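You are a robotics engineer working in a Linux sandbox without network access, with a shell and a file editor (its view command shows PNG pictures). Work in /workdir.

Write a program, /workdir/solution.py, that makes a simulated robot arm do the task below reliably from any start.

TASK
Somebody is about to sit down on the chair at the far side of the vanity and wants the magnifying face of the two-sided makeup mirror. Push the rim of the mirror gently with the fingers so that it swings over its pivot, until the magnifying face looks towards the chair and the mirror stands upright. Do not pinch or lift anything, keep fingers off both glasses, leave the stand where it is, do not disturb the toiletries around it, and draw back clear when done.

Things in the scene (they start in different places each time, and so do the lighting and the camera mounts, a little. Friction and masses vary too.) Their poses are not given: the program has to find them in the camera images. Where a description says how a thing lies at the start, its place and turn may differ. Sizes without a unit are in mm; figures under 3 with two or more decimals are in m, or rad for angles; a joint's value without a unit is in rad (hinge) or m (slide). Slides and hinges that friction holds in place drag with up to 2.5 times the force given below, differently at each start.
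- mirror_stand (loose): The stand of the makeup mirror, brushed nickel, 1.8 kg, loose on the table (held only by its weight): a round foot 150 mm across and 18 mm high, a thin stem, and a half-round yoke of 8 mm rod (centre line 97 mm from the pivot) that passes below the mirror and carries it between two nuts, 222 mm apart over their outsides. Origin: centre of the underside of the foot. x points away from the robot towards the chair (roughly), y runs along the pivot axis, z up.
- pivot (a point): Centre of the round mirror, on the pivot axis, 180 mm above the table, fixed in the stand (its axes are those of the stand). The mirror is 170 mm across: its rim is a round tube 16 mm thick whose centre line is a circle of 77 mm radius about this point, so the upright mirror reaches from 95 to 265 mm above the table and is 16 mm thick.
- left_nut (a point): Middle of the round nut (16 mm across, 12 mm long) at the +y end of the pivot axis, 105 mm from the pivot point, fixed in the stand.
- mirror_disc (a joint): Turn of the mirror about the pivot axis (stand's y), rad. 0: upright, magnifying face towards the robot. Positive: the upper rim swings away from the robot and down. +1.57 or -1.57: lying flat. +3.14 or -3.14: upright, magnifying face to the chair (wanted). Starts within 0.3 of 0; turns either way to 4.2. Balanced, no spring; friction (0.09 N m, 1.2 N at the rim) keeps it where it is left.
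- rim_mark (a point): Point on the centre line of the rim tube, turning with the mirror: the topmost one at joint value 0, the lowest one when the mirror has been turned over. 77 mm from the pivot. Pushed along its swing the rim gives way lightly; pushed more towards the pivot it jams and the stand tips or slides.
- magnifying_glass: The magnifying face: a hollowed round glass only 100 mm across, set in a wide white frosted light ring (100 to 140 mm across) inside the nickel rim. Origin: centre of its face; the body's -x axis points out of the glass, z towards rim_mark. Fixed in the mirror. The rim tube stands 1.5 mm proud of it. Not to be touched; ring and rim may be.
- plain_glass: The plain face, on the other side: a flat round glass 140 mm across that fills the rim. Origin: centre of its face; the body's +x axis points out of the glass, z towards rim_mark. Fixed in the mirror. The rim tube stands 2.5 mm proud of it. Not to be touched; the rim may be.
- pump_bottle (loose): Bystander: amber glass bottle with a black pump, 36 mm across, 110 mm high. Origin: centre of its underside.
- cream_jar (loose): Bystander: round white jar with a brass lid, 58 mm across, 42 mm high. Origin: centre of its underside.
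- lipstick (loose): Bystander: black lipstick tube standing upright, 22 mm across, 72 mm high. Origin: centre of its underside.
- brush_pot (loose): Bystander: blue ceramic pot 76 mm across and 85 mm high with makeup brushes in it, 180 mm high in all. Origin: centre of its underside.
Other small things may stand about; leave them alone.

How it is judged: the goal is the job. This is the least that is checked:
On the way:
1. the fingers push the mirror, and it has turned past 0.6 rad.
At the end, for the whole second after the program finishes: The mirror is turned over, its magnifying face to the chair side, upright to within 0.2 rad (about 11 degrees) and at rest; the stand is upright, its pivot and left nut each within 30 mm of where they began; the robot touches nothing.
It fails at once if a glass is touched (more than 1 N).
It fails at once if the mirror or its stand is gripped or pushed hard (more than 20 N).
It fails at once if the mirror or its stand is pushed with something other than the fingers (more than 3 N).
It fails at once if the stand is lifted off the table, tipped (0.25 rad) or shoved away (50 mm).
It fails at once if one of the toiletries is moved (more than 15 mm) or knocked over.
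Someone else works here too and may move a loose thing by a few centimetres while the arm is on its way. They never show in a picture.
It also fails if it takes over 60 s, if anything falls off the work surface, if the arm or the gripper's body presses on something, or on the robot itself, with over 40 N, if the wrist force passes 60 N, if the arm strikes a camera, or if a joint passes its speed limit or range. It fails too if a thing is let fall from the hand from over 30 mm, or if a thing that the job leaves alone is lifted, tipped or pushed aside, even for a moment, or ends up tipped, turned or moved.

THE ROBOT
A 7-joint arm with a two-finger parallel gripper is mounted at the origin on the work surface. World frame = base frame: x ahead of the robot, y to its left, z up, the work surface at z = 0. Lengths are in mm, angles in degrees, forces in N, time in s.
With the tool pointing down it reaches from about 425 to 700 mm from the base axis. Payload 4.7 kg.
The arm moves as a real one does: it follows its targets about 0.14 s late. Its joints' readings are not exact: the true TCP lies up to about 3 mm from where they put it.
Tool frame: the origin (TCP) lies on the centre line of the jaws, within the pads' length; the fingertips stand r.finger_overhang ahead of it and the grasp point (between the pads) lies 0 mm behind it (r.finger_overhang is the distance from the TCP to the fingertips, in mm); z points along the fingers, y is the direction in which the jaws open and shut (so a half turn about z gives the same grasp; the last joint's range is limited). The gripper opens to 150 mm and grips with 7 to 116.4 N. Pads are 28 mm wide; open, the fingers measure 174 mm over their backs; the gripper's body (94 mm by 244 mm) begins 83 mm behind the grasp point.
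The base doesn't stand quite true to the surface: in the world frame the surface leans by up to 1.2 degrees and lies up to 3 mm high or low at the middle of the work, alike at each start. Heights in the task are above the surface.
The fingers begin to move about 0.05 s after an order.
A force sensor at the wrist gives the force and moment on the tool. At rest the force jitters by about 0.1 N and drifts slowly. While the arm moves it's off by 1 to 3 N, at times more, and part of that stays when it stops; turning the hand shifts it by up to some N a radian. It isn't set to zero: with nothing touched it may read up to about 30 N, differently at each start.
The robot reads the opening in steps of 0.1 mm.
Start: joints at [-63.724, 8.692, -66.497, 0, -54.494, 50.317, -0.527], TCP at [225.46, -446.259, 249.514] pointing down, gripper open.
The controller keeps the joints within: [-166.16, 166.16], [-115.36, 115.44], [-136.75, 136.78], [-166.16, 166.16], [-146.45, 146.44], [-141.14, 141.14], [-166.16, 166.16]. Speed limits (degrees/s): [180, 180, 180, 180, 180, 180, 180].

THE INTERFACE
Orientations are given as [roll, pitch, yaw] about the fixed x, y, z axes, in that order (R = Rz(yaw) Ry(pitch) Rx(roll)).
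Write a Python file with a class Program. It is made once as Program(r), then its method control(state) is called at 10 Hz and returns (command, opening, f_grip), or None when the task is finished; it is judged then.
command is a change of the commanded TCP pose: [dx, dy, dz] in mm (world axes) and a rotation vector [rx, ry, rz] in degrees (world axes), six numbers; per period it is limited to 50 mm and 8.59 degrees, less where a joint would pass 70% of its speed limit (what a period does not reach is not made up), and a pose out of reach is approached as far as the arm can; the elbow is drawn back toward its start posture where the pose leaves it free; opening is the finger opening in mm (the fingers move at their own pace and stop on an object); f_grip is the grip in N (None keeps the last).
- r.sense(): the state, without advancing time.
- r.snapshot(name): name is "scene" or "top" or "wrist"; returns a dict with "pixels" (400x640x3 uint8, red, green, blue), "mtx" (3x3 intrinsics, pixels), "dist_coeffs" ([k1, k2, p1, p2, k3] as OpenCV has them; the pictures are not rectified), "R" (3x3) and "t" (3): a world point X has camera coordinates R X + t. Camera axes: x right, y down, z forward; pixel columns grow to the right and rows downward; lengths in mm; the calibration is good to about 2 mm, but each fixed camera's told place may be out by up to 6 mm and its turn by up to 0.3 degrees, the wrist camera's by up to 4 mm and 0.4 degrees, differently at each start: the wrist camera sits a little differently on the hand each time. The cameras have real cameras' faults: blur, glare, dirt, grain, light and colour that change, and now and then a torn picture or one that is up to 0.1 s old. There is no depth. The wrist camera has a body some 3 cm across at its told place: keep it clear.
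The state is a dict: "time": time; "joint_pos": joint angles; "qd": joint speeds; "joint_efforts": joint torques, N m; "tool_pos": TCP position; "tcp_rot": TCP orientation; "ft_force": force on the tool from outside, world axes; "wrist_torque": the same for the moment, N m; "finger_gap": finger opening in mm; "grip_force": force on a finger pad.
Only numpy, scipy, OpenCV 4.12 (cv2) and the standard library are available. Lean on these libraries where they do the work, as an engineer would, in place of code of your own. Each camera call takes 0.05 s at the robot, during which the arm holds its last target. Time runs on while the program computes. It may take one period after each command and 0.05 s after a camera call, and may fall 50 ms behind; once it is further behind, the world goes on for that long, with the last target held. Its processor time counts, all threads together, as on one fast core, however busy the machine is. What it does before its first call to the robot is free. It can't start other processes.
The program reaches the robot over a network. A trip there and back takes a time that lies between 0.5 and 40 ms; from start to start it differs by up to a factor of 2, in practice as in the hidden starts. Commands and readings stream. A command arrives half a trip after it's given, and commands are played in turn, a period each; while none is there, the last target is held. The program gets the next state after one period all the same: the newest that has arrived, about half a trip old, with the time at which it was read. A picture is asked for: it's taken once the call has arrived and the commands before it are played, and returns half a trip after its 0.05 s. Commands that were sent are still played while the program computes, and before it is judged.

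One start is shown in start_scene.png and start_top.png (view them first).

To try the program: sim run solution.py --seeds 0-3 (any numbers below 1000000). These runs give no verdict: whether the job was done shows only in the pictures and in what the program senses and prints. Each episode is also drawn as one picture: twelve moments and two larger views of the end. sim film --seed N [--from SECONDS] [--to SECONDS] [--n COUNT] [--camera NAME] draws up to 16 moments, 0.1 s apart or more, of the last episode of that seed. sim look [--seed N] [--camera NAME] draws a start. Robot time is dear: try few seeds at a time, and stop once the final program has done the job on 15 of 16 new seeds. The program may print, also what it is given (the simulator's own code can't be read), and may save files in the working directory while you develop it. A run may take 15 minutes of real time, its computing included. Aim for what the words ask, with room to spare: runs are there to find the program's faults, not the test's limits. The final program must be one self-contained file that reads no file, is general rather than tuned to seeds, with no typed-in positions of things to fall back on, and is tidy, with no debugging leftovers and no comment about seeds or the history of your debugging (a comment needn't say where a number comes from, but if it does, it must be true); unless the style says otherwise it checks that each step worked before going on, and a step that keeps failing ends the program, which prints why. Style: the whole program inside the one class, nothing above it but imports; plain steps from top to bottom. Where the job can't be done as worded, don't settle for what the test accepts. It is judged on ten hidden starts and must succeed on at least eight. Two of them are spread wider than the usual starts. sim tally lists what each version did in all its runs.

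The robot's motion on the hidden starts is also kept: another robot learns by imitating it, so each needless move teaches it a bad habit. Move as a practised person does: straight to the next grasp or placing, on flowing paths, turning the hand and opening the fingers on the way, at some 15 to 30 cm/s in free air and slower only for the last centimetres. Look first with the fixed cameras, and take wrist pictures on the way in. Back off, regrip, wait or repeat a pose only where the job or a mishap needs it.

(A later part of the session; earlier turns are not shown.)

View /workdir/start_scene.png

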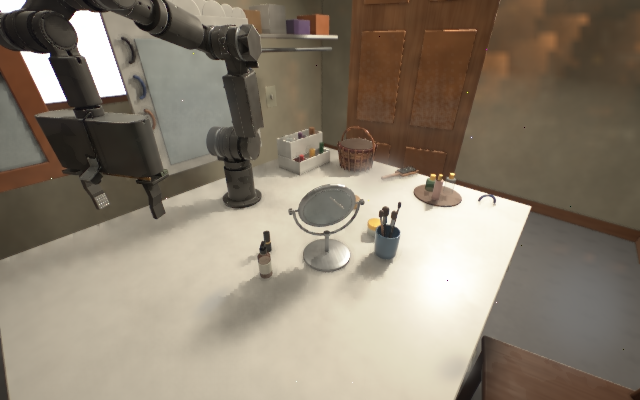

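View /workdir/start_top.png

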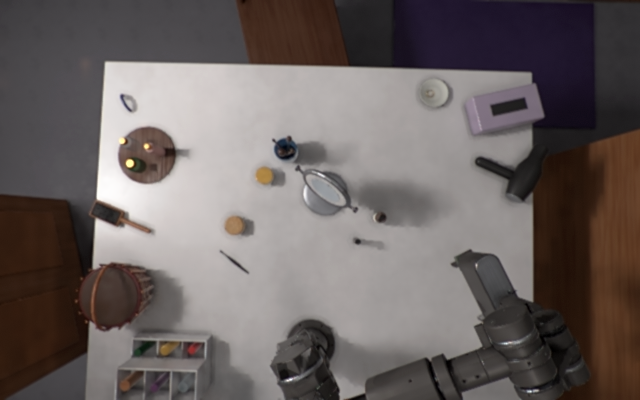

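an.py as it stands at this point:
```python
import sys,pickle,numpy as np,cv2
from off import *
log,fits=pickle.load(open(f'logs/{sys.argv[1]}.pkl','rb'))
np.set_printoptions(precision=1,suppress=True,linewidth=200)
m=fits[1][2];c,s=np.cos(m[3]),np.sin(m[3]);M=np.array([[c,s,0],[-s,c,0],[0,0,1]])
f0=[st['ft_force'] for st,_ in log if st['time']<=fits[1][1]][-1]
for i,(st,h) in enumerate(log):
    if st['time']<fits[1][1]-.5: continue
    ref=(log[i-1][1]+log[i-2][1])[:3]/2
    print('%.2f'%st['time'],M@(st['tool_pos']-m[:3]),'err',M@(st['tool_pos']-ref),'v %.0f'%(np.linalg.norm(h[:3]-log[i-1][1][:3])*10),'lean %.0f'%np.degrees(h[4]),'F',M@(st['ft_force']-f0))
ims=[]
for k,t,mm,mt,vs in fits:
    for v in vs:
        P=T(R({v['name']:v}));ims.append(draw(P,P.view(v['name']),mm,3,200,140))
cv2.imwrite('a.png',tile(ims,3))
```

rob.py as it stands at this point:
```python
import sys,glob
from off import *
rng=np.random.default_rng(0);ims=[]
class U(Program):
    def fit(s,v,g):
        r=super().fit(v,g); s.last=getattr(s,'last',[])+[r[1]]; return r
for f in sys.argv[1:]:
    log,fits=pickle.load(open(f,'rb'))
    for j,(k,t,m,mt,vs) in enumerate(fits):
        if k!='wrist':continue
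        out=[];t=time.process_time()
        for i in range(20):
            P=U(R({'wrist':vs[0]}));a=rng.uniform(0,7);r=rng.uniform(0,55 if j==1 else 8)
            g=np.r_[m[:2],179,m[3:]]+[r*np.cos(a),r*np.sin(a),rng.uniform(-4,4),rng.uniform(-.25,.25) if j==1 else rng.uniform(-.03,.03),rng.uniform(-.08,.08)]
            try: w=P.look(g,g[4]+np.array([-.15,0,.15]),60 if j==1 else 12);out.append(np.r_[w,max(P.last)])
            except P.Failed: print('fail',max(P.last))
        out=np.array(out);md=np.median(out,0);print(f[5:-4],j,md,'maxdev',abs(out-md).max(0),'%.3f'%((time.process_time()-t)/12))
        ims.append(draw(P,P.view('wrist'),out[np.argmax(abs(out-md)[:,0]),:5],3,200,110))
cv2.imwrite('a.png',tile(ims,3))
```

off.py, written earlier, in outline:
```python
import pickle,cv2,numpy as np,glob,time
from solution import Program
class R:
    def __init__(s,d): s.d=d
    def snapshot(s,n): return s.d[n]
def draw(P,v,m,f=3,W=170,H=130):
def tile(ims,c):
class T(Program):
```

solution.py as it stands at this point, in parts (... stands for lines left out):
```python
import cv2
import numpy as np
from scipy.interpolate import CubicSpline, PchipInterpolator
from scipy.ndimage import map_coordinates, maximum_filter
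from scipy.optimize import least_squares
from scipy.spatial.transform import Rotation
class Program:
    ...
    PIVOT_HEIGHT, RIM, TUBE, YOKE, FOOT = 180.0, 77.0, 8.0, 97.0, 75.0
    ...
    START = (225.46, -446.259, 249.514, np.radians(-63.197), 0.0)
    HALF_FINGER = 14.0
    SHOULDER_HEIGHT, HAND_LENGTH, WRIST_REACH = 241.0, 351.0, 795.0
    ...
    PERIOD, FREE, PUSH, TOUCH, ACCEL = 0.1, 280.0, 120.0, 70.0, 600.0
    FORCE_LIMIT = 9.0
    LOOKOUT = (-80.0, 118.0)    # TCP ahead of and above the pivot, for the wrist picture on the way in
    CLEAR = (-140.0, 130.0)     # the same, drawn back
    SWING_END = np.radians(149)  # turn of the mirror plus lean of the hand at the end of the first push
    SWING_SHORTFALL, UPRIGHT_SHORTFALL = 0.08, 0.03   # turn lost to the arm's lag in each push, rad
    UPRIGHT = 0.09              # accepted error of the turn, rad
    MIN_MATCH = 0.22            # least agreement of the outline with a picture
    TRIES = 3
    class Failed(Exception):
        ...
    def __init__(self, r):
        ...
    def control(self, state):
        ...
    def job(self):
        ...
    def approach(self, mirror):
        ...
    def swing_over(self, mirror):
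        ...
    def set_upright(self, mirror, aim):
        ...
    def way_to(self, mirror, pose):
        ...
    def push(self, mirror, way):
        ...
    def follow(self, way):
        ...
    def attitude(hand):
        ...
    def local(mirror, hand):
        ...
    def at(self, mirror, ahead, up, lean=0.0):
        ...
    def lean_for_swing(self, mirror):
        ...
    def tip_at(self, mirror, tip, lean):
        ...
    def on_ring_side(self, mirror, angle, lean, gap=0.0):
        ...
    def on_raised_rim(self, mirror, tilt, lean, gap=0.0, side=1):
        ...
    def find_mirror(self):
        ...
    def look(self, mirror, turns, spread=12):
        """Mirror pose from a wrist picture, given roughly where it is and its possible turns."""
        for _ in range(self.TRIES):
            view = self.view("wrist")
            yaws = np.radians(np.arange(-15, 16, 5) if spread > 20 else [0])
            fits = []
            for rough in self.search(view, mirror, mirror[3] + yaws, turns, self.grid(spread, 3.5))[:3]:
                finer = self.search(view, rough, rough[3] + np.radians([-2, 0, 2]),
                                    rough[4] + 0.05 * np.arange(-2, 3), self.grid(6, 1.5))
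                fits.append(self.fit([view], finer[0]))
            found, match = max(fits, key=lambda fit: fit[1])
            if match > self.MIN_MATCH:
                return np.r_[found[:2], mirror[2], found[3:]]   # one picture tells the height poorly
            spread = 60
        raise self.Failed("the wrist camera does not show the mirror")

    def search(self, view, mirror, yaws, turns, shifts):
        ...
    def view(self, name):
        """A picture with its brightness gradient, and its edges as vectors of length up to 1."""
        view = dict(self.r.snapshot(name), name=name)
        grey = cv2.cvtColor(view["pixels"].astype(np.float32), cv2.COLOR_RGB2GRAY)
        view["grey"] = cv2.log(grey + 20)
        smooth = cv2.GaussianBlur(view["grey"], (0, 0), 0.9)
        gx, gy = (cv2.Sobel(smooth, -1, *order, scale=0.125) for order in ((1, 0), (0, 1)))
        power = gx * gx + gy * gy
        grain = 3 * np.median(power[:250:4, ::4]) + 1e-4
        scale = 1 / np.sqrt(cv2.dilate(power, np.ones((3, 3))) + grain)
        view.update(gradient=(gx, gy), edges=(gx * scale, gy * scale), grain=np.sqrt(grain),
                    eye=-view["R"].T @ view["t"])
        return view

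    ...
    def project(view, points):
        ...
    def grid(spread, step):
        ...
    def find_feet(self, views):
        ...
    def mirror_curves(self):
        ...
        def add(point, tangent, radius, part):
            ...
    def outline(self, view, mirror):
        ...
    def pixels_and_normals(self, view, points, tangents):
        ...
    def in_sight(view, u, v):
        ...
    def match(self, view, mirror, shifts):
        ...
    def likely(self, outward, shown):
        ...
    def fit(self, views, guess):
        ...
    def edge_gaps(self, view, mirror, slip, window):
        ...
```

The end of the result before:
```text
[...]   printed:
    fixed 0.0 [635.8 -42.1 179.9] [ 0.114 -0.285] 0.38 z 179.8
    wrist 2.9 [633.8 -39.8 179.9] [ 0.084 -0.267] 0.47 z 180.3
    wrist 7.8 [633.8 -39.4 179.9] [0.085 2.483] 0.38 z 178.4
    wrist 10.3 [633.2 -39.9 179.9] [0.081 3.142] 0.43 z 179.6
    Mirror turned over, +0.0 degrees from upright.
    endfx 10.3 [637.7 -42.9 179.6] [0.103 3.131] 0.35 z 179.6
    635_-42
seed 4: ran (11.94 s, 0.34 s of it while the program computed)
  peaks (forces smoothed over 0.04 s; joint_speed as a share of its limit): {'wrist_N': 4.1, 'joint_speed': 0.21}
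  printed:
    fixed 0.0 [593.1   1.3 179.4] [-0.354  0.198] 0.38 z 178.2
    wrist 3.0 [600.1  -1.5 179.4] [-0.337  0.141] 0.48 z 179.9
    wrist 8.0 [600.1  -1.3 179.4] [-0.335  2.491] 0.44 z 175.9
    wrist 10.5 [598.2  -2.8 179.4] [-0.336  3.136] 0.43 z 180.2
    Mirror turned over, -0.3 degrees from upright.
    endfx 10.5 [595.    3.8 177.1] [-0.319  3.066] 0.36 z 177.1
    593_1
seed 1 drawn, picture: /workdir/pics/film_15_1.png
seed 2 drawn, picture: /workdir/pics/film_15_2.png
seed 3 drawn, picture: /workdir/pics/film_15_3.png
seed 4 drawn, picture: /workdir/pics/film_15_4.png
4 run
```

```bash
cd /workdir; python3 an.py 512_55; python3 an.py 678_160 | tail -75; OMP_NUM_THREADS=1 python3 rob.py logs/678_160.pkl logs/512_55.pkl logs/635_-42.pkl logs/593_1.pkl; sim film --seed 1 --from 4 --to 10.5 --n 16
```

View /workdir/a.png

```text
2.52 [-104.4  -99.6  115.7] err [-6.  -4.6 -0.9] v 266 lean 0 F [-1.   0.1  0.8]
2.62 [-98.5 -73.6 116.3] err [-6.1 -4.9 -0.8] v 230 lean 0 F [-0.9  0.7 -0.1]
2.73 [-93.5 -48.2 116.6] err [-6.5 -3.8 -0.8] v 173 lean 0 F [ 0.2  2.8 -1.7]
2.83 [-90.2 -24.3 116.8] err [-7.6  0.5 -0.9] v 115 lean 0 F [-4.4  8.2 -1.7]
2.92 [-86.8 -10.8 117. ] err [-7.4 -0.1 -0.9] v 58 lean 0 F [-1.7  2.8 -0.6]
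3.02 [-83.1  -1.5 117.4] err [-5.6  0.8 -0.5] v 15 lean 0 F [0. 0. 0.]
3.27 [-78.3   2.6 117.9] err [-1.5  1.3 -0.1] v 14 lean 0 F [-1.   0.9 -0.2]
3.37 [-77.6   2.8 117.4] err [-1.4  0.9 -0. ] v 56 lean 0 F [-1.1  0.7  0.1]
3.47 [-75.8   2.6 116. ] err [-1.5  0.9  1.5] v 100 lean 0 F [-2.6  0.9  0.3]
3.57 [-69.    2.8 112.7] err [0.8 1.4 4.6] v 116 lean 0 F [-0.6  1.9  1.6]
3.67 [-62.9   1.9 103.7] err [0.3 1.  4.1] v 115 lean 0 F [-1.3 -0.5  0.3]
3.77 [-55.7   1.   94.3] err [-0.4  0.6  3. ] v 112 lean 0 F [-2.3  1.8 -0.6]
3.87 [-47.5   0.3  86. ] err [-1.4  0.2  1.3] v 96 lean 0 F [-0.8  1.   1.6]
3.97 [-41.   -0.8  77.4] err [-4.4 -0.8 -3.3] v 79 lean 0 F [-1.3  1.5 -2.5]
4.07 [-30.   -0.2  76.9] err [-2.  -0.2 -2.7] v 89 lean 0 F [ 1.1  0.9 -1.5]
4.17 [-22.4  -0.2  78.9] err [-2.7 -0.2 -2. ] v 108 lean 0 F [-5.6  1.7 -2.2]
4.27 [-13.4  -0.3  80.9] err [-3.3 -0.3 -2.3] v 116 lean 0 F [-2.7  1.6 -2.5]
4.37 [-2.7 -0.2 82.2] err [-3.6 -0.2 -2.2] v 116 lean 0 F [-5.5  1.6 -2.3]
4.47 [ 8.5 -0.2 81.9] err [-3.9 -0.2 -1.9] v 116 lean 0 F [-5.1  2.2 -1.3]
4.57 [20.1 -0.2 80.3] err [-3.7 -0.2 -1.5] v 116 lean 0 F [-3.2  1.7 -0.6]
4.67 [32.5  0.1 77.8] err [-2.3  0.1 -0.4] v 116 lean 0 F [-2.2  1.3  2.6]
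4.77 [43.8  0.2 73.6] err [-1.3  0.2  0.8] v 116 lean 0 F [-1.7  1.8  2.3]
4.87 [53.1  0.2 67. ] err [-1.4  0.2  0.9] v 116 lean 0 F [-2.3  1.4  1.8]
4.97 [60.8  0.1 59.3] err [-2.1  0.1  1. ] v 116 lean 0 F [-3.4  1.1  1.6]
5.07 [67.3 -0.1 50.5] err [-2.9 -0.1  1.2] v 116 lean 0 F [-2.8  1.6  1.1]
5.17 [74.6 -0.1 41.8] err [-1.5 -0.1  2.3] v 116 lean 0 F [-3.2  0.2  0.5]
5.27 [82.2  0.5 34.7] err [1.8 0.5 6. ] v 116 lean 0 F [-1.5  1.1  4. ]
5.37 [85.4  0.5 22.7] err [2.8 0.5 5.2] v 116 lean 0 F [-0.6  2.   1.7]
5.47 [86.6  0.5 10. ] err [4.2 0.5 4.1] v 116 lean 0 F [-0.4  0.6  2.9]
5.57 [85.3  0.4 -4.8] err [5.4 0.4 0.5] v 116 lean 0 F [0.1 3.6 2.2]
5.67 [ 81.   -0.6 -17.4] err [ 5.6 -0.6 -1.4] v 116 lean 0 F [1.3 2.4 0.8]
5.77 [ 76.2  -0.9 -26.8] err [ 7.  -0.9 -1.2] v 100 lean 0 F [2.  2.7 2.5]
5.87 [ 70.6  -0.9 -34.8] err [ 8.5 -0.9 -1.2] v 56 lean 0 F [1.8 1.1 0.3]
5.97 [ 65.3  -0.9 -40.1] err [ 9.  -0.9 -1.3] v 14 lean 0 F [ 2.9  2.3 -1. ]
6.07 [ 59.4  -1.2 -42.2] err [ 5.8 -1.2 -1.2] v 15 lean 0 F [ 2.   1.2 -0.7]
6.17 [ 56.9  -1.  -41.5] err [ 3.8 -1.  -0.8] v 58 lean 0 F [ 2.9  0.7 -1.1]
6.27 [ 55.5  -1.  -39.9] err [ 2.2 -1.  -2.8] v 115 lean 0 F [ 5.4  0.5 -1.5]
6.37 [ 50.9  -1.6 -34.3] err [-3.2 -1.6 -5.9] v 173 lean 0 F [-0.9  2.8 -1.9]
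6.47 [ 49.8  -1.4 -19.6] err [-5.1 -1.4 -5.5] v 230 lean 0 F [-0.6  3.  -0.3]
6.57 [50.6 -1.   0.5] err [-3.9 -1.  -5.6] v 260 lean 0 F [ 1.3  1.2 -1.5]
6.67 [48.8 -0.7 23.7] err [-2.5 -0.7 -6.6] v 245 lean 0 F [-1.4 -0.1 -1.7]
6.77 [42.9 -0.5 47.7] err [-1.  -0.5 -6.6] v 219 lean 0 F [1.5 2.3 0.3]
6.87 [32.5 -0.4 68.7] err [ 0.  -0.4 -5.7] v 206 lean 0 F [0.6 1.5 2. ]
6.97 [19.  -0.3 85.8] err [ 1.1 -0.3 -3.7] v 206 lean 0 F [-0.5  0.8 -0.9]
7.07 [  4.7   0.3 102.3] err [4.1 0.3 1.8] v 196 lean 0 F [-0.4  1.9  2.4]
7.17 [-15.2   0.  110.2] err [3.1 0.  3.1] v 173 lean 0 F [0.6 1.7 0.7]
7.27 [-36.8  -0.9 113. ] err [-0.3 -0.9  4.2] v 157 lean 0 F [-2.3 -0.6  2.1]
7.37 [-52.   -0.8 110.3] err [ 0.2 -0.8  5.4] v 170 lean 0 F [-2.2  1.1  1.2]
7.47 [-65.1  -0.8 101.6] err [-0.2 -0.8  6.5] v 167 lean 0 F [-0.8  0.6  0.7]
7.57 [-75.   -0.8  88.7] err [-0.8 -0.8  7.5] v 116 lean 0 F [-0.6  1.1  0.6]
7.67 [-81.7  -0.9  76. ] err [-1.6 -0.9  7.7] v 58 lean 0 F [-0.5  1.2 -0.6]
7.77 [-85.3  -0.9  67.1] err [-2.1 -0.9  7. ] v 15 lean 0 F [-2.6  1.1 -0.9]
7.95 [-86.1  -0.7  58.9] err [-1.6 -0.7  2.1] v 14 lean 0 F [-1.4  0.7 -0.5]
8.05 [-85.7  -0.5  57.9] err [-1.6 -0.6  2. ] v 48 lean 0 F [-1.1  1.1 -0.3]
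8.15 [-84.1  -0.   56.8] err [-3.  -0.1  1.5] v 67 lean 0 F [-0.8  0.4  1.6]
8.25 [-80.4   0.   52.2] err [-5.  -0.2 -2.2] v 66 lean 0 F [-1.7  1.2 -1.7]
8.35 [-71.3   0.9  52.9] err [-2.5  0.4 -1.6] v 67 lean 0 F [-0.4  1.6 -0.3]
8.45 [-64.7   0.7  55.7] err [-1.9  0.2 -1.3] v 68 lean 0 F [ 0.2  0.2 -0.9]
8.55 [-60.1   0.3  59.7] err [-2.5 -0.2 -1.5] v 68 lean 0 F [-2.6  2.  -2.4]
8.65 [-54.9   0.2  64.2] err [-2.2 -0.3 -1.8] v 67 lean 0 F [-2.3  0.8 -2.1]
8.75 [-49.    0.2  69. ] err [-1.5 -0.3 -1.3] v 67 lean 0 F [-1.9  1.3 -2.6]
8.85 [-43.    0.2  72.7] err [-1.3 -0.3 -1. ] v 67 lean 0 F [-3.3  0.8 -1.6]
8.95 [-36.8   0.2  75.6] err [-1.2 -0.3 -0.8] v 67 lean 0 F [-3.5  0.9 -2.4]
9.05 [-30.4   0.2  77.7] err [-1.2 -0.3 -0.7] v 47 lean 0 F [-2.9  0.6 -1.8]
9.15 [-24.9   0.2  79.4] err [-1.2 -0.3 -0.6] v 14 lean 0 F [-1.9  0.3 -2.3]
9.25 [-21.7   0.2  80.2] err [-0.9 -0.3 -0.6] v 13 lean 0 F [-2.4  1.5 -2.4]
9.35 [-21.2   0.2  80.9] err [-0.5 -0.3 -0.4] v 52 lean 0 F [-2.5  1.2 -1.7]
9.45 [-21.3   0.1  81.2] err [ 2.3 -0.4 -1.4] v 104 lean 0 F [-1.2  1.4 -3.3]
9.55 [-22.9  -0.1  88.3] err [ 7.8 -0.6  2.5] v 156 lean 0 F [1.  1.3 0.6]
9.65 [-33.9  -1.3  93.1] err [ 8.8 -1.8  2.1] v 208 lean 0 F [ 1.3 -0.7 -0.9]
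9.75 [-51.3  -2.6  99.9] err [ 8.1 -3.1  1.7] v 234 lean 0 F [ 0.8 -0.1 -1.3]
9.85 [-70.7  -2.7 108.4] err [ 9.1 -3.2  1.9] v 208 lean 0 F [-0.2  1.3 -0.5]
9.95 [-92.7  -2.6 116.8] err [ 7.6 -3.1  2.2] v 156 lean 0 F [-2.7 -0.9 -0. ]
10.05 [-110.2   -0.9  123.8] err [ 7.1 -1.4  2.6] v 104 lean 0 F [-1.4  1.   1.6]
10.15 [-124.1    1.3  128.6] err [5.4 0.8 2.8] v 52 lean 0 F [-2.5  2.7  0.1]
10.25 [-133.1    0.9  130.4] err [3.7 0.4 1.8] v 13 lean 0 F [-1.6  0.3  0.3]
3.12 [-146.5  -33.1  117.2] err [-7.5 -0.6 -0.1] v 228 lean 0 F [ 0.1 -4.4  2. ]
3.23 [-124.9  -18.7  117.3] err [-7.   0.8 -0.2] v 172 lean 0 F [ 2.3 -3.6 -0.7]
3.33 [-105.8   -3.9  117.2] err [-5.1  5.3 -0.5] v 113 lean 0 F [ 0.5 -2.5 -0.2]
3.42 [-91.6   4.5 117.2] err [-3.   6.2 -0.7] v 58 lean 0 F [ 2.1 -4.2  1.3]
3.52 [-82.1   9.4 117.3] err [-0.8  6.7 -0.7] v 16 lean 0 F [0. 0. 0.]
3.76 [-77.2   9.1 118. ] err [1.  4.4 0. ] v 14 lean 0 F [ 0.5 -3.   0.6]
3.86 [-77.1   8.  118.2] err [-0.1  3.   0.6] v 57 lean 2 F [ 0.2 -2.6  0.3]
3.96 [-75.9   5.3 115.7] err [-1.8  0.7  0.3] v 102 lean 4 F [-1.2 -2.3 -0.5]
4.06 [-69.7   2.9 110.7] err [-2.  -0.8 -0.1] v 117 lean 6 F [ 0.5 -2.9  1. ]
4.16 [-61.6   1.7 105.1] err [-2.8 -0.9  0.6] v 117 lean 8 F [ 0.4 -3.2  1.5]
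4.26 [-52.5   0.5  99. ] err [-3.5 -1.   0.7] v 117 lean 9 F [-0.6 -4.2  0.7]
4.36 [-42.3  -0.2  93.6] err [-3.6 -0.8  0.9] v 113 lean 9 F [ 1.5 -4.4  0.5]
4.46 [-31.6  -0.7  92.3] err [-3.5 -0.8  4.1] v 95 lean 9 F [ 0.5 -2.7  4.2]
4.56 [-22.8  -2.2  83.4] err [-4.6 -2.2 -1.7] v 80 lean 9 F [ 1.  -4.  -0.6]
4.66 [-12.8  -2.8  82.6] err [-3.2 -2.8 -1.3] v 92 lean 9 F [ 0.7 -4.4  0.6]
4.76 [-4.6 -2.3 83. ] err [-3.6 -2.4 -1.3] v 110 lean 9 F [-3.5 -4.5  0.8]
4.86 [ 4.9 -2.7 82.6] err [-4.2 -2.7 -2. ] v 117 lean 9 F [-2.1 -2.8  0.8]
4.96 [16.7 -2.7 82. ] err [-3.6 -2.7 -1.2] v 117 lean 9 F [-3.2 -3.7  2.2]
5.06 [28.2 -2.7 79.3] err [-3.2 -2.7 -0.4] v 117 lean 9 F [-2.8 -2.9  2.6]
5.16 [38.7 -2.5 74.3] err [-3.2 -2.5 -0.4] v 117 lean 9 F [-2.2 -4.4  2.6]
5.26 [48.7 -2.3 68. ] err [-3.1 -2.3 -0.3] v 117 lean 9 F [-1.2 -2.5  0.5]
5.36 [57.7 -2.1 60.5] err [-3.  -2.1 -0.2] v 117 lean 9 F [-2.1 -4.6  2.5]
5.46 [65.7 -1.7 52. ] err [-2.5 -1.7  0.2] v 117 lean 9 F [-1.6 -3.9  2.4]
5.56 [72.1 -1.3 42.6] err [-2.3 -1.3  0.7] v 117 lean 9 F [ 0.7 -5.   3.3]
5.66 [76.5 -1.2 34.6] err [-2.1 -1.2  3.6] v 117 lean 9 F [-1.9 -3.6  1.7]
5.76 [81.1 -1.  26.1] err [ 0.6 -1.   6.6] v 117 lean 9 F [-2.4 -2.8  4.9]
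5.86 [82.9 -0.7  8.5] err [ 3.  -0.7  0.7] v 117 lean 9 F [ 1.7 -4.3  1.9]
5.96 [81.7 -0.4 -4. ] err [ 4.6 -0.4 -0.5] v 117 lean 9 F [ 0.1 -3.4  2.1]
6.06 [ 79.   -0.  -13.7] err [ 6.4 -0.   0.5] v 101 lean 9 F [ 1.9 -5.5  4.1]
6.16 [ 74.9   0.1 -22.8] err [8.2 0.1 0.5] v 57 lean 9 F [ 2.8 -4.2  1.5]
6.26 [ 71.1   0.2 -29.1] err [9.5 0.2 0.4] v 14 lean 9 F [ 2.4 -4.   2.3]
6.36 [ 67.7   0.5 -32.3] err [ 8.5  0.5 -0.1] v 14 lean 9 F [ 3.7 -3.4  0.3]
6.46 [ 64.2   1.2 -32.6] err [ 5.4  1.2 -0.6] v 57 lean 9 F [ 3.  -3.8 -0. ]
6.56 [ 62.6   2.  -31.3] err [ 3.3  2.  -2.8] v 114 lean 9 F [ 4.8 -4.2  0.9]
6.66 [ 56.1   4.  -25.4] err [-4.1  4.  -5.5] v 171 lean 9 F [ 1.7 -4.5 -2.1]
6.76 [56.6  4.1 -7.3] err [-4.5  4.1 -1.6] v 216 lean 9 F [ 1.  -3.5  1.5]
6.86 [56.   3.5 12.1] err [-4.   3.5 -1.4] v 233 lean 9 F [ 1.2 -2.   0.5]
6.96 [51.2  3.3 28.5] err [-3.3  3.3 -6.6] v 231 lean 9 F [ 0.  -1.4  0.5]
7.06 [41.7  2.5 46.7] err [-2.2  2.5 -8.9] v 226 lean 9 F [ 1.2 -3.4 -0.8]
7.16 [30.9  0.9 71. ] err [ 1.6  0.9 -2. ] v 227 lean 9 F [ 2.5 -0.6  3.1]
7.26 [12.6  0.5 88. ] err [1.3 0.5 1.4] v 221 lean 9 F [-0.1 -3.9  1.5]
7.36 [-7.1 -0.1 98.3] err [ 1.6 -0.1  1.8] v 199 lean 9 F [-1.9 -2.2  2.1]
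7.46 [-26.9  -0.7 105.1] err [ 1.9 -0.7  3.4] v 173 lean 9 F [ 0.4 -3.7  3.4]
7.56 [-45.4  -1.  106.6] err [ 1.8 -1.   4.6] v 160 lean 9 F [-1.4 -3.3  1.3]
7.66 [-61.   -0.9 102.4] err [ 1.6 -0.9  5.8] v 176 lean 9 F [-2.  -3.8  2.6]
7.76 [-73.4  -0.9  92.3] err [ 1.2 -0.9  6.9] v 168 lean 9 F [-1.3 -5.   3.6]
7.86 [-82.6  -0.9  78.1] err [ 0.4 -0.9  7.6] v 115 lean 9 F [-1.1 -2.1  0.2]
7.96 [-88.8  -0.7  64.7] err [-0.7 -0.7  7.3] v 57 lean 9 F [ 0.8 -2.5  0.8]
8.06 [-92.1  -0.6  55.7] err [-1.2 -0.6  6.4] v 14 lean 9 F [-0.7 -1.5  0.2]
8.24 [-92.6  -0.2  48. ] err [-0.6 -0.2  2.1] v 15 lean 9 F [-0.2 -2.7  0.2]
8.34 [-92.   -0.1  47.2] err [-0.5 -0.1  2.4] v 50 lean 9 F [-0.3 -3.3  0.4]
8.44 [-91.3  -0.3  46.1] err [-2.8 -0.3  2.5] v 70 lean 9 F [ 0.1 -3.1  2.9]
8.54 [-88.2  -0.8  39.6] err [-5.3 -0.9 -2.2] v 66 lean 9 F [-0.8 -2.6 -1.7]
8.64 [-79.5  -1.1  40.2] err [-3.2 -1.3 -1.1] v 68 lean 8 F [-0.1 -2.9  0.7]
8.74 [-73.4   0.1  43.1] err [-2.8 -0.2 -1.2] v 70 lean 7 F [-2.1 -4.5  0.2]
8.84 [-70.3   0.   46.8] err [-4.1 -0.2 -2.7] v 70 lean 6 F [-3.2 -4.2  0.1]
8.94 [-65.1  -0.1  52.5] err [-2.8 -0.3 -2.8] v 69 lean 5 F [-1.6 -2.7 -1.7]
9.04 [-60.7  -0.1  58.1] err [-2.5 -0.2 -2.9] v 69 lean 4 F [-1.3 -3.7 -1.4]
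9.14 [-55.9  -0.2  63.1] err [-2.5 -0.3 -2.8] v 69 lean 4 F [-1.5 -2.7 -0.4]
9.24 [-50.3  -0.3  67.2] err [-2.6 -0.3 -2.6] v 69 lean 3 F [-0.9 -3.1 -0.4]
9.34 [-44.3  -0.3  70.5] err [-2.7 -0.3 -2.5] v 69 lean 2 F [-2.1 -3.2 -1. ]
9.44 [-37.9  -0.3  73.3] err [-2.7 -0.3 -2.4] v 69 lean 1 F [-1.9 -2.5 -0.2]
9.54 [-31.3  -0.4  75.6] err [-2.7 -0.3 -2.4] v 49 lean 0 F [-1.3 -2.7 -0.5]
9.64 [-25.6  -0.3  77.1] err [-2.5 -0.3 -2.7] v 15 lean 0 F [-1.6 -3.5 -0.7]
9.74 [-22.4  -0.3  77.8] err [-2.3 -0.2 -3. ] v 13 lean 0 F [-0.8 -3.5 -0.5]
9.84 [-21.7  -0.4  78.7] err [-1.8 -0.3 -2.5] v 52 lean 0 F [-1.2 -3.4 -0.8]
9.94 [-21.9  -0.3  80. ] err [ 1.  -0.2 -2.6] v 104 lean 0 F [ 0.7 -3.4 -1.7]
10.04 [-23.5   0.1  85.7] err [ 6.4  0.1 -0.1] v 156 lean 0 F [ 1.9 -4.   1.5]
10.14 [-33.8   2.6  91.7] err [8.  2.5 0.6] v 208 lean 0 F [ 1.4 -3.2  1.4]
10.24 [-49.5   2.8  98.7] err [9.1 2.7 0.5] v 234 lean 0 F [ 1.  -3.7  2. ]
10.34 [-68.8   2.8 107.7] err [10.2  2.6  1.1] v 208 lean 0 F [ 1.1 -5.1  1.1]
10.44 [-91.2   3.3 116.6] err [8.4 2.9 1.9] v 156 lean 0 F [-0.3 -3.5  2.7]
10.54 [-108.9    3.4  123.8] err [7.7 3.  2.5] v 104 lean 0 F [-0.8 -3.8  0.2]
10.64 [-121.9    3.4  128.8] err [6.8 2.9 2.9] v 52 lean 0 F [-0.9 -3.8  0.4]
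10.74 [-130.7    3.2  131.2] err [5.3 2.6 2.6] v 13 lean 0 F [-0.6 -2.8  0.8]
678_160 1 [678.452 155.169 180.6     0.435   0.17    0.431] maxdev [0.242 0.241 5.483 0.001 0.002 0.004] 0.162
678_160 2 [677.826 155.015 180.967   0.441   2.338   0.268] maxdev [4.176 3.188 5.439 0.038 0.076 0.036] 0.090
678_160 3 [676.953 154.096 178.935   0.438   3.122   0.483] maxdev [0.035 0.062 4.018 0.001 0.001 0.001] 0.086
512_55 1 [508.479  51.352 179.525  -0.165  -0.067   0.514] maxdev [ 5.148 11.791  4.203  0.011  0.046  0.141] 0.160
512_55 2 [508.162  51.905 179.387  -0.165   2.547   0.382] maxdev [2.369 0.354 3.629 0.025 0.053 0.099] 0.099
512_55 3 [506.908  50.946 177.965  -0.165   3.119   0.445] maxdev [0.113 0.043 4.808 0.003 0.001 0.001] 0.096
635_-42 1 [633.817 -39.779 178.556   0.084  -0.267   0.471] maxdev [1.097 1.189 4.045 0.011 0.023 0.069] 0.153
635_-42 2 [633.752 -39.477 178.299   0.085   2.482   0.38 ] maxdev [0.601 0.846 4.635 0.003 0.012 0.026] 0.095
635_-42 3 [633.212 -39.911 178.889   0.081   3.143   0.434] maxdev [6.988 2.034 4.049 0.063 0.069 0.037] 0.093
593_1 1 [600.086  -1.467 179.41   -0.337   0.14    0.484] maxdev [5.776 4.445 4.042 0.073 0.235 0.165] 0.165
593_1 2 [600.094  -1.267 178.403  -0.335   2.492   0.442] maxdev [5.32  1.52  4.133 0.044 0.043 0.12 ] 0.094
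593_1 3 [597.805  -3.436 178.573  -0.336   3.14    0.428] maxdev [1.986 2.574 4.335 0.017 0.018 0.009] 0.092
picture: /workdir/pics/part_0_1.png
```

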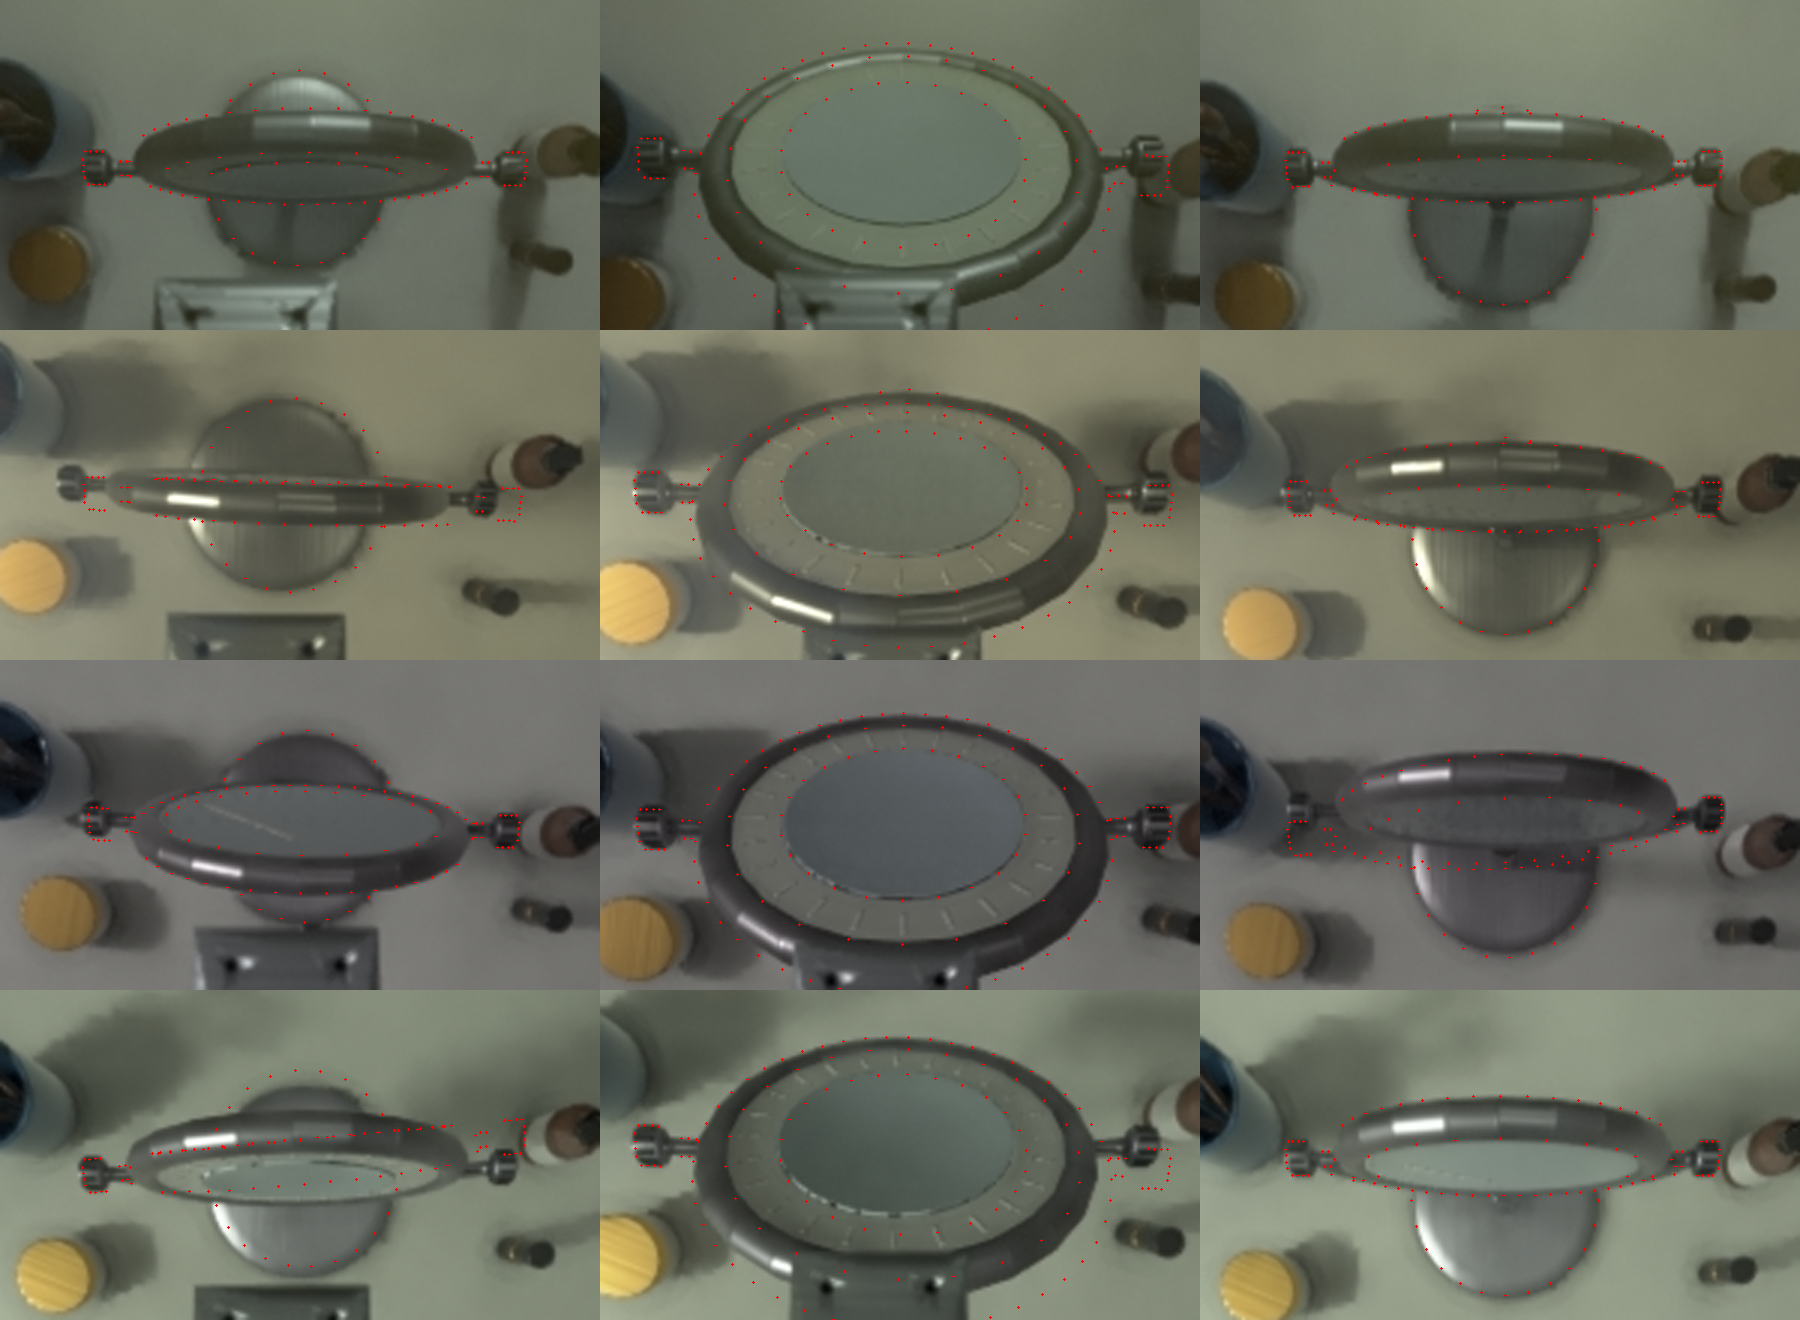

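```bash
cd /workdir; cat > rob2.py <<'E'
import sys,glob
from off import *
class V(Program):
    sig=1.6;top=3;fine=True;step=4;wins=None
    def look(s,mirror,turns,spread=12):
        view=s.view('wrist');soft=dict(view)
        sm=cv2.GaussianBlur(view['grey'],(0,0),s.sig)
        gx,gy=(cv2.Sobel(sm,-1,*o,scale=.125) for o in((1,0),(0,1)));p=gx*gx+gy*gy
        sc=1/np.sqrt(p+3*np.median(p[:250:4,::4])+s.c);soft['edges']=(gx*sc,gy*sc)
        yaws=np.radians(np.arange(-15,16,5) if spread>20 else [0]);fits=[]
        for r in s.search(soft,mirror,mirror[3]+yaws,turns,s.grid(spread,s.step))[:s.top]:
            if s.fine: r=s.search(soft,r,r[3]+np.radians([-2,0,2]),r[4]+.05*np.arange(-2,3),s.grid(6,1.5))[0]
            if s.twice: r=s.fit([view],r)[0]
            fits.append(s.fit([view],r))
        return max(fits,key=lambda f:f[1])[0]
cases=[]
for f in sorted(glob.glob('logs/*.pkl')):
    log,fits=pickle.load(open(f,'rb'))
    for j,(k,t,m,mt,vs) in enumerate(fits):
        if k=='wrist':
            P=Program(R({'wrist':vs[0]}));cases.append((j,vs[0],P.look(np.r_[m[:2],178.5,m[3:]],m[4]+np.array([-.13,0,.13]))))
def test(a):
    rng=np.random.default_rng(0);bad=np.zeros(4,int);t=time.process_time();n=0
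    for j,v,m in cases:
        for i in range(15):
            P=V(R({'wrist':v}));P.sig,P.c,P.top,P.fine,P.step,P.twice=a;b=rng.uniform(0,7);r=rng.uniform(0,55 if j==1 else 8)
            g=m+[r*np.cos(b),r*np.sin(b),rng.uniform(-6,6),rng.uniform(-.25,.25) if j==1 else rng.uniform(-.03,.03),rng.uniform(-.1,.1)]
            e=abs(P.look(g,g[4]+np.array([-.13,0,.13]),60 if j==1 else 12)-m);bad[j]+=bool(e[:2].max()>2.5 or e[4]>.06);n+=1
    return a,bad[1:],n//3,round((time.process_time()-t)/n,3)
from multiprocessing import Pool
for r in Pool(4).imap(test,[(sig,c,3,f,4,tw) for sig,c in((1.0,1e-4),(1.0,1e-3),(1.5,1e-4),(1.5,5e-4),(2,2e-4)) for f,tw in((1,0),(0,1),(0,0))]): print(r)
E
OMP_NUM_THREADS=1 python3 rob2.py
```

View /workdir/pics/part_0_1.png

```text
((1.0, 0.0001, 3, 1, 4, 0), array([3, 1, 4]), 90, 0.074)
((1.0, 0.0001, 3, 0, 4, 1), array([9, 3, 6]), 90, 0.077)
((1.0, 0.0001, 3, 0, 4, 0), array([14,  9, 12]), 90, 0.05)
((1.0, 0.001, 3, 1, 4, 0), array([0, 1, 4]), 90, 0.071)
((1.0, 0.001, 3, 0, 4, 1), array([11,  4, 10]), 90, 0.075)
((1.0, 0.001, 3, 0, 4, 0), array([16, 12, 18]), 90, 0.049)
((1.5, 0.0001, 3, 1, 4, 0), array([1, 1, 6]), 90, 0.071)
((1.5, 0.0001, 3, 0, 4, 1), array([7, 2, 9]), 90, 0.079)
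((1.5, 0.0001, 3, 0, 4, 0), array([13,  3, 13]), 90, 0.049)
((1.5, 0.0005, 3, 1, 4, 0), array([0, 2, 5]), 90, 0.07)
((1.5, 0.0005, 3, 0, 4, 1), array([7, 3, 9]), 90, 0.072)
((1.5, 0.0005, 3, 0, 4, 0), array([13,  7, 14]), 90, 0.05)
((2, 0.0002, 3, 1, 4, 0), array([1, 1, 8]), 90, 0.07)
((2, 0.0002, 3, 0, 4, 1), array([7, 1, 8]), 90, 0.072)
((2, 0.0002, 3, 0, 4, 0), array([11,  4, 12]), 90, 0.048)
```

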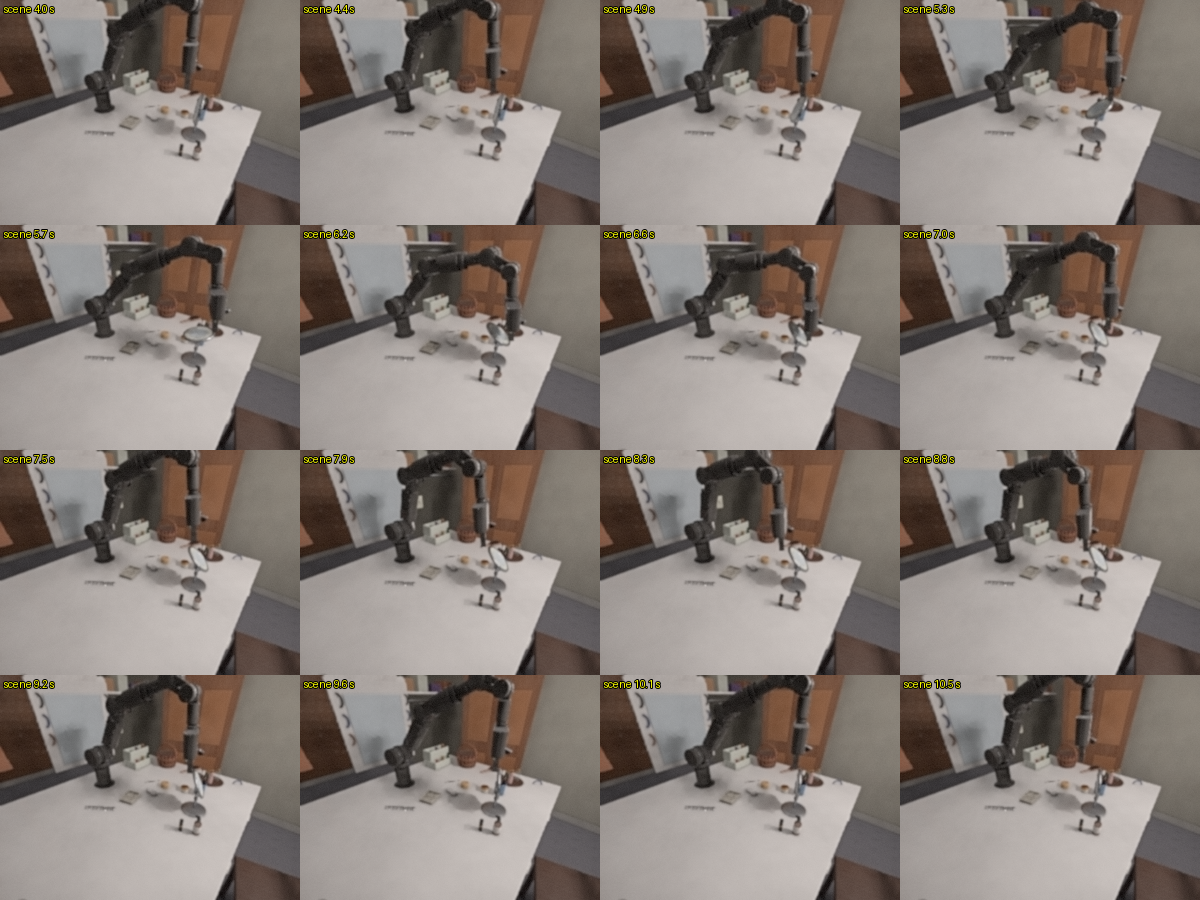

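```bash
cd /workdir; python3 - <<'E'
s=open('solution.py').read()
def rep(a,b):
    global s
    assert s.count(a)==1,a
    s=s.replace(a,b)
rep('''        grain = 3 * np.median(power[:250:4, ::4]) + 1e-4
        scale = 1 / np.sqrt(cv2.dilate(power, np.ones((3, 3))) + grain)
''','''        grain = 3 * np.median(power[:250:4, ::4]) + 1e-4
        scale = 1 / np.sqrt(power + grain + 5e-4)
''')
rep("self.grid(spread, 3.5)","self.grid(spread, 4)")
open('solution.py','w').write(s)
E
cat > rob3.py <<'E'
import sys,glob
from off import *
class U(Program):
    MIN_MATCH=0
    def fit(s,v,g):
        r=super().fit(v,g); s.last=getattr(s,'last',[])+[r[1]]; return r
def one(f):
    rng=np.random.default_rng(0);o=[]
    log,fits=pickle.load(open(f,'rb'))
    for j,(k,t,m,mt,vs) in enumerate(fits):
        if k=='fixed':
            P=U(R({v['name']:v for v in vs}));w=P.find_mirror();o.append(f'{f} fixed {w} {np.round(P.last,2)}')
        if k!='wrist':continue
        def lk(g,sp):
            P=U(R({'wrist':vs[0]}));return P.look(g,g[4]+np.array([-.13,0,.13]),sp),max(P.last)
        m,q=lk(np.r_[m[:2],178.5,m[3:]],12);bad=[]
        for i in range(15):
            b=rng.uniform(0,7);r=rng.uniform(0,55 if j==1 else 8)
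            w,qq=lk(m+[r*np.cos(b),r*np.sin(b),rng.uniform(-6,6),rng.uniform(-.25,.25) if j==1 else rng.uniform(-.03,.03),rng.uniform(-.1,.1)],60 if j==1 else 12)
            e=abs(w-m)
            if e[:2].max()>2.5 or e[4]>.06: bad.append(f'{e[[0,1,3,4]]} {qq:.2f}')
        false=[round(float(lk(m+[d[0],d[1],0,0,0],12)[1]),2) for d in((35,0),(-35,0),(0,35),(0,-35))]
        o.append(f'   {j} {m} q={q:.2f} false={false} bad={bad}')
    return '\n'.join(o)
from multiprocessing import Pool
for r in Pool(4).imap(one,sorted(glob.glob('logs/*.pkl'))): print(r)
E
OMP_NUM_THREADS=1 python3 rob3.py; OMP_NUM_THREADS=1 python3 off.py
```

```text
logs/512_55.pkl fixed [512.536  55.278 179.877  -0.133  -0.141] [0.44 0.48 0.48 0.49]
   1 [508.484  51.32  178.5    -0.165  -0.068] q=0.63 false=[0.26, 0.27, 0.42, 0.44] bad=['[2.762 0.78  0.022 0.04 ] 0.57']
   2 [508.144  51.931 178.5    -0.165   2.546] q=0.49 false=[0.24, 0.2, 0.22, 0.23] bad=[]
   3 [506.913  50.968 178.5    -0.165   3.118] q=0.56 false=[0.27, 0.27, 0.37, 0.36] bad=[]
logs/593_1.pkl fixed [593.107   1.342 179.405  -0.354   0.198] [0.43 0.41 0.4  0.54]
   1 [599.985  -1.468 178.5    -0.337   0.141] q=0.63 false=[0.4, 0.26, 0.3, 0.39] bad=[]
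   2 [599.999  -1.231 178.5    -0.335   2.49 ] q=0.54 false=[0.25, 0.22, 0.23, 0.25] bad=['[1.531 3.154 0.004 0.034] 0.42', '[3.078 3.135 0.022 0.054] 0.42']
   3 [597.753  -3.547 178.5    -0.336   3.135] q=0.57 false=[0.39, 0.23, 0.32, 0.4] bad=['[1.987 2.583 0.    0.013] 0.54', '[1.955 2.519 0.    0.014] 0.55', '[1.899 2.612 0.001 0.016] 0.55', '[1.743 2.626 0.    0.019] 0.55', '[1.925 2.565 0.    0.012] 0.54', '[1.917 2.555 0.    0.013] 0.55']
logs/610_-85.pkl fixed [610.663 -86.189 180.254  -0.03   -0.238] [0.31 0.36 0.36 0.41]
   1 [606.063 -88.429 178.5    -0.031  -0.248] q=0.56 false=[0.21, 0.25, 0.25, 0.25] bad=[]
   2 [605.711 -88.786 178.5    -0.031   2.441] q=0.48 false=[0.2, 0.14, 0.22, 0.22] bad=[]
   3 [605.541 -88.939 178.5    -0.029   3.086] q=0.56 false=[0.19, 0.23, 0.43, 0.46] bad=[]
logs/635_-42.pkl fixed [635.759 -42.093 179.94    0.114  -0.285] [0.47 0.47 0.45 0.54]
   1 [633.781 -40.014 178.5     0.084  -0.264] q=0.62 false=[0.25, 0.27, 0.32, 0.31] bad=[]
   2 [633.732 -39.443 178.5     0.085   2.482] q=0.49 false=[0.23, 0.15, 0.28, 0.27] bad=[]
   3 [633.156 -39.902 178.5     0.081   3.144] q=0.55 false=[0.34, 0.32, 0.35, 0.3] bad=[]
logs/676_158.pkl fixed [678.543 160.953 178.453   0.437   0.17 ] [0.48 0.45 0.57 0.54]
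   1 [678.237 155.384 178.5     0.439   0.166] q=0.50 false=[0.31, 0.18, 0.34, 0.29] bad=[]
   2 [677.985 154.937 178.5     0.435   2.205] q=0.39 false=[0.16, 0.12, 0.16, 0.17] bad=[]
   3 [680.201 155.197 178.5     0.446   3.049] q=0.49 false=[0.26, 0.36, 0.3, 0.41] bad=[]
logs/678_160.pkl fixed [678.543 160.953 178.453   0.437   0.17 ] [0.48 0.45 0.57 0.54]
   1 [678.37  155.21  178.5     0.435   0.17 ] q=0.51 false=[0.29, 0.18, 0.38, 0.27] bad=[]
   2 [677.752 154.655 178.5     0.431   2.323] q=0.39 false=[0.12, 0.17, 0.15, 0.19] bad=['[2.078 3.098 0.002 0.046] 0.29', '[0.141 0.651 0.012 0.07 ] 0.36', '[4.053 2.948 0.019 0.03 ] 0.30', '[2.753 3.044 0.007 0.038] 0.29', '[0.049 0.258 0.012 0.07 ] 0.36', '[0.399 1.791 0.    0.084] 0.32']
   3 [676.983 154.035 178.5     0.438   3.122] q=0.62 false=[0.24, 0.25, 0.36, 0.34] bad=[]
data/c00.pkl [635.884 -42.409 180.028   0.115  -0.285] [0.47, 0.47, 0.45, 0.55] 0.32844651699999994
data/c01.pkl [512.469  55.255 179.909  -0.131  -0.144] [0.42, 0.48, 0.48, 0.49] 0.32138856300000007
data/c02.pkl [610.8   -86.683 180.27   -0.031  -0.238] [0.43, 0.38, 0.39, 0.44] 0.3196336129999999
data/c03.pkl [678.453 161.123 178.466   0.436   0.172] [0.48, 0.45, 0.57, 0.54] 0.3383449300000001
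data/c04.pkl [630.058 155.925 178.859  -0.251   0.056] [0.42, 0.47, 0.47, 0.51] 0.32207548399999997
data/c05.pkl [463.204  90.453 180.148  -0.234  -0.059] [0.41, 0.41, 0.41, 0.46] 0.3098807490000004
data/c06.pkl [593.28    1.125 179.488  -0.353   0.193] [0.44, 0.42, 0.4, 0.54] 0.3053984980000002
data/c07.pkl [626.904 -23.96  178.888  -0.379   0.155] [0.4, 0.41, 0.51, 0.51] 0.301854246
[610.8   -86.683 180.27   -0.031  -0.238]
[604.038 -85.99  180.27   -0.019  -0.237] [0.44, 0.43, 0.41] 0.08429802200000003
[605.859 -88.58  180.27   -0.03   -0.251] [0.55, 0.55, 0.54] 0.08309917200000028
[606.191 -88.498 180.27   -0.03   -0.246] [0.52, 0.52, 0.5] 0.08364542200000002
```

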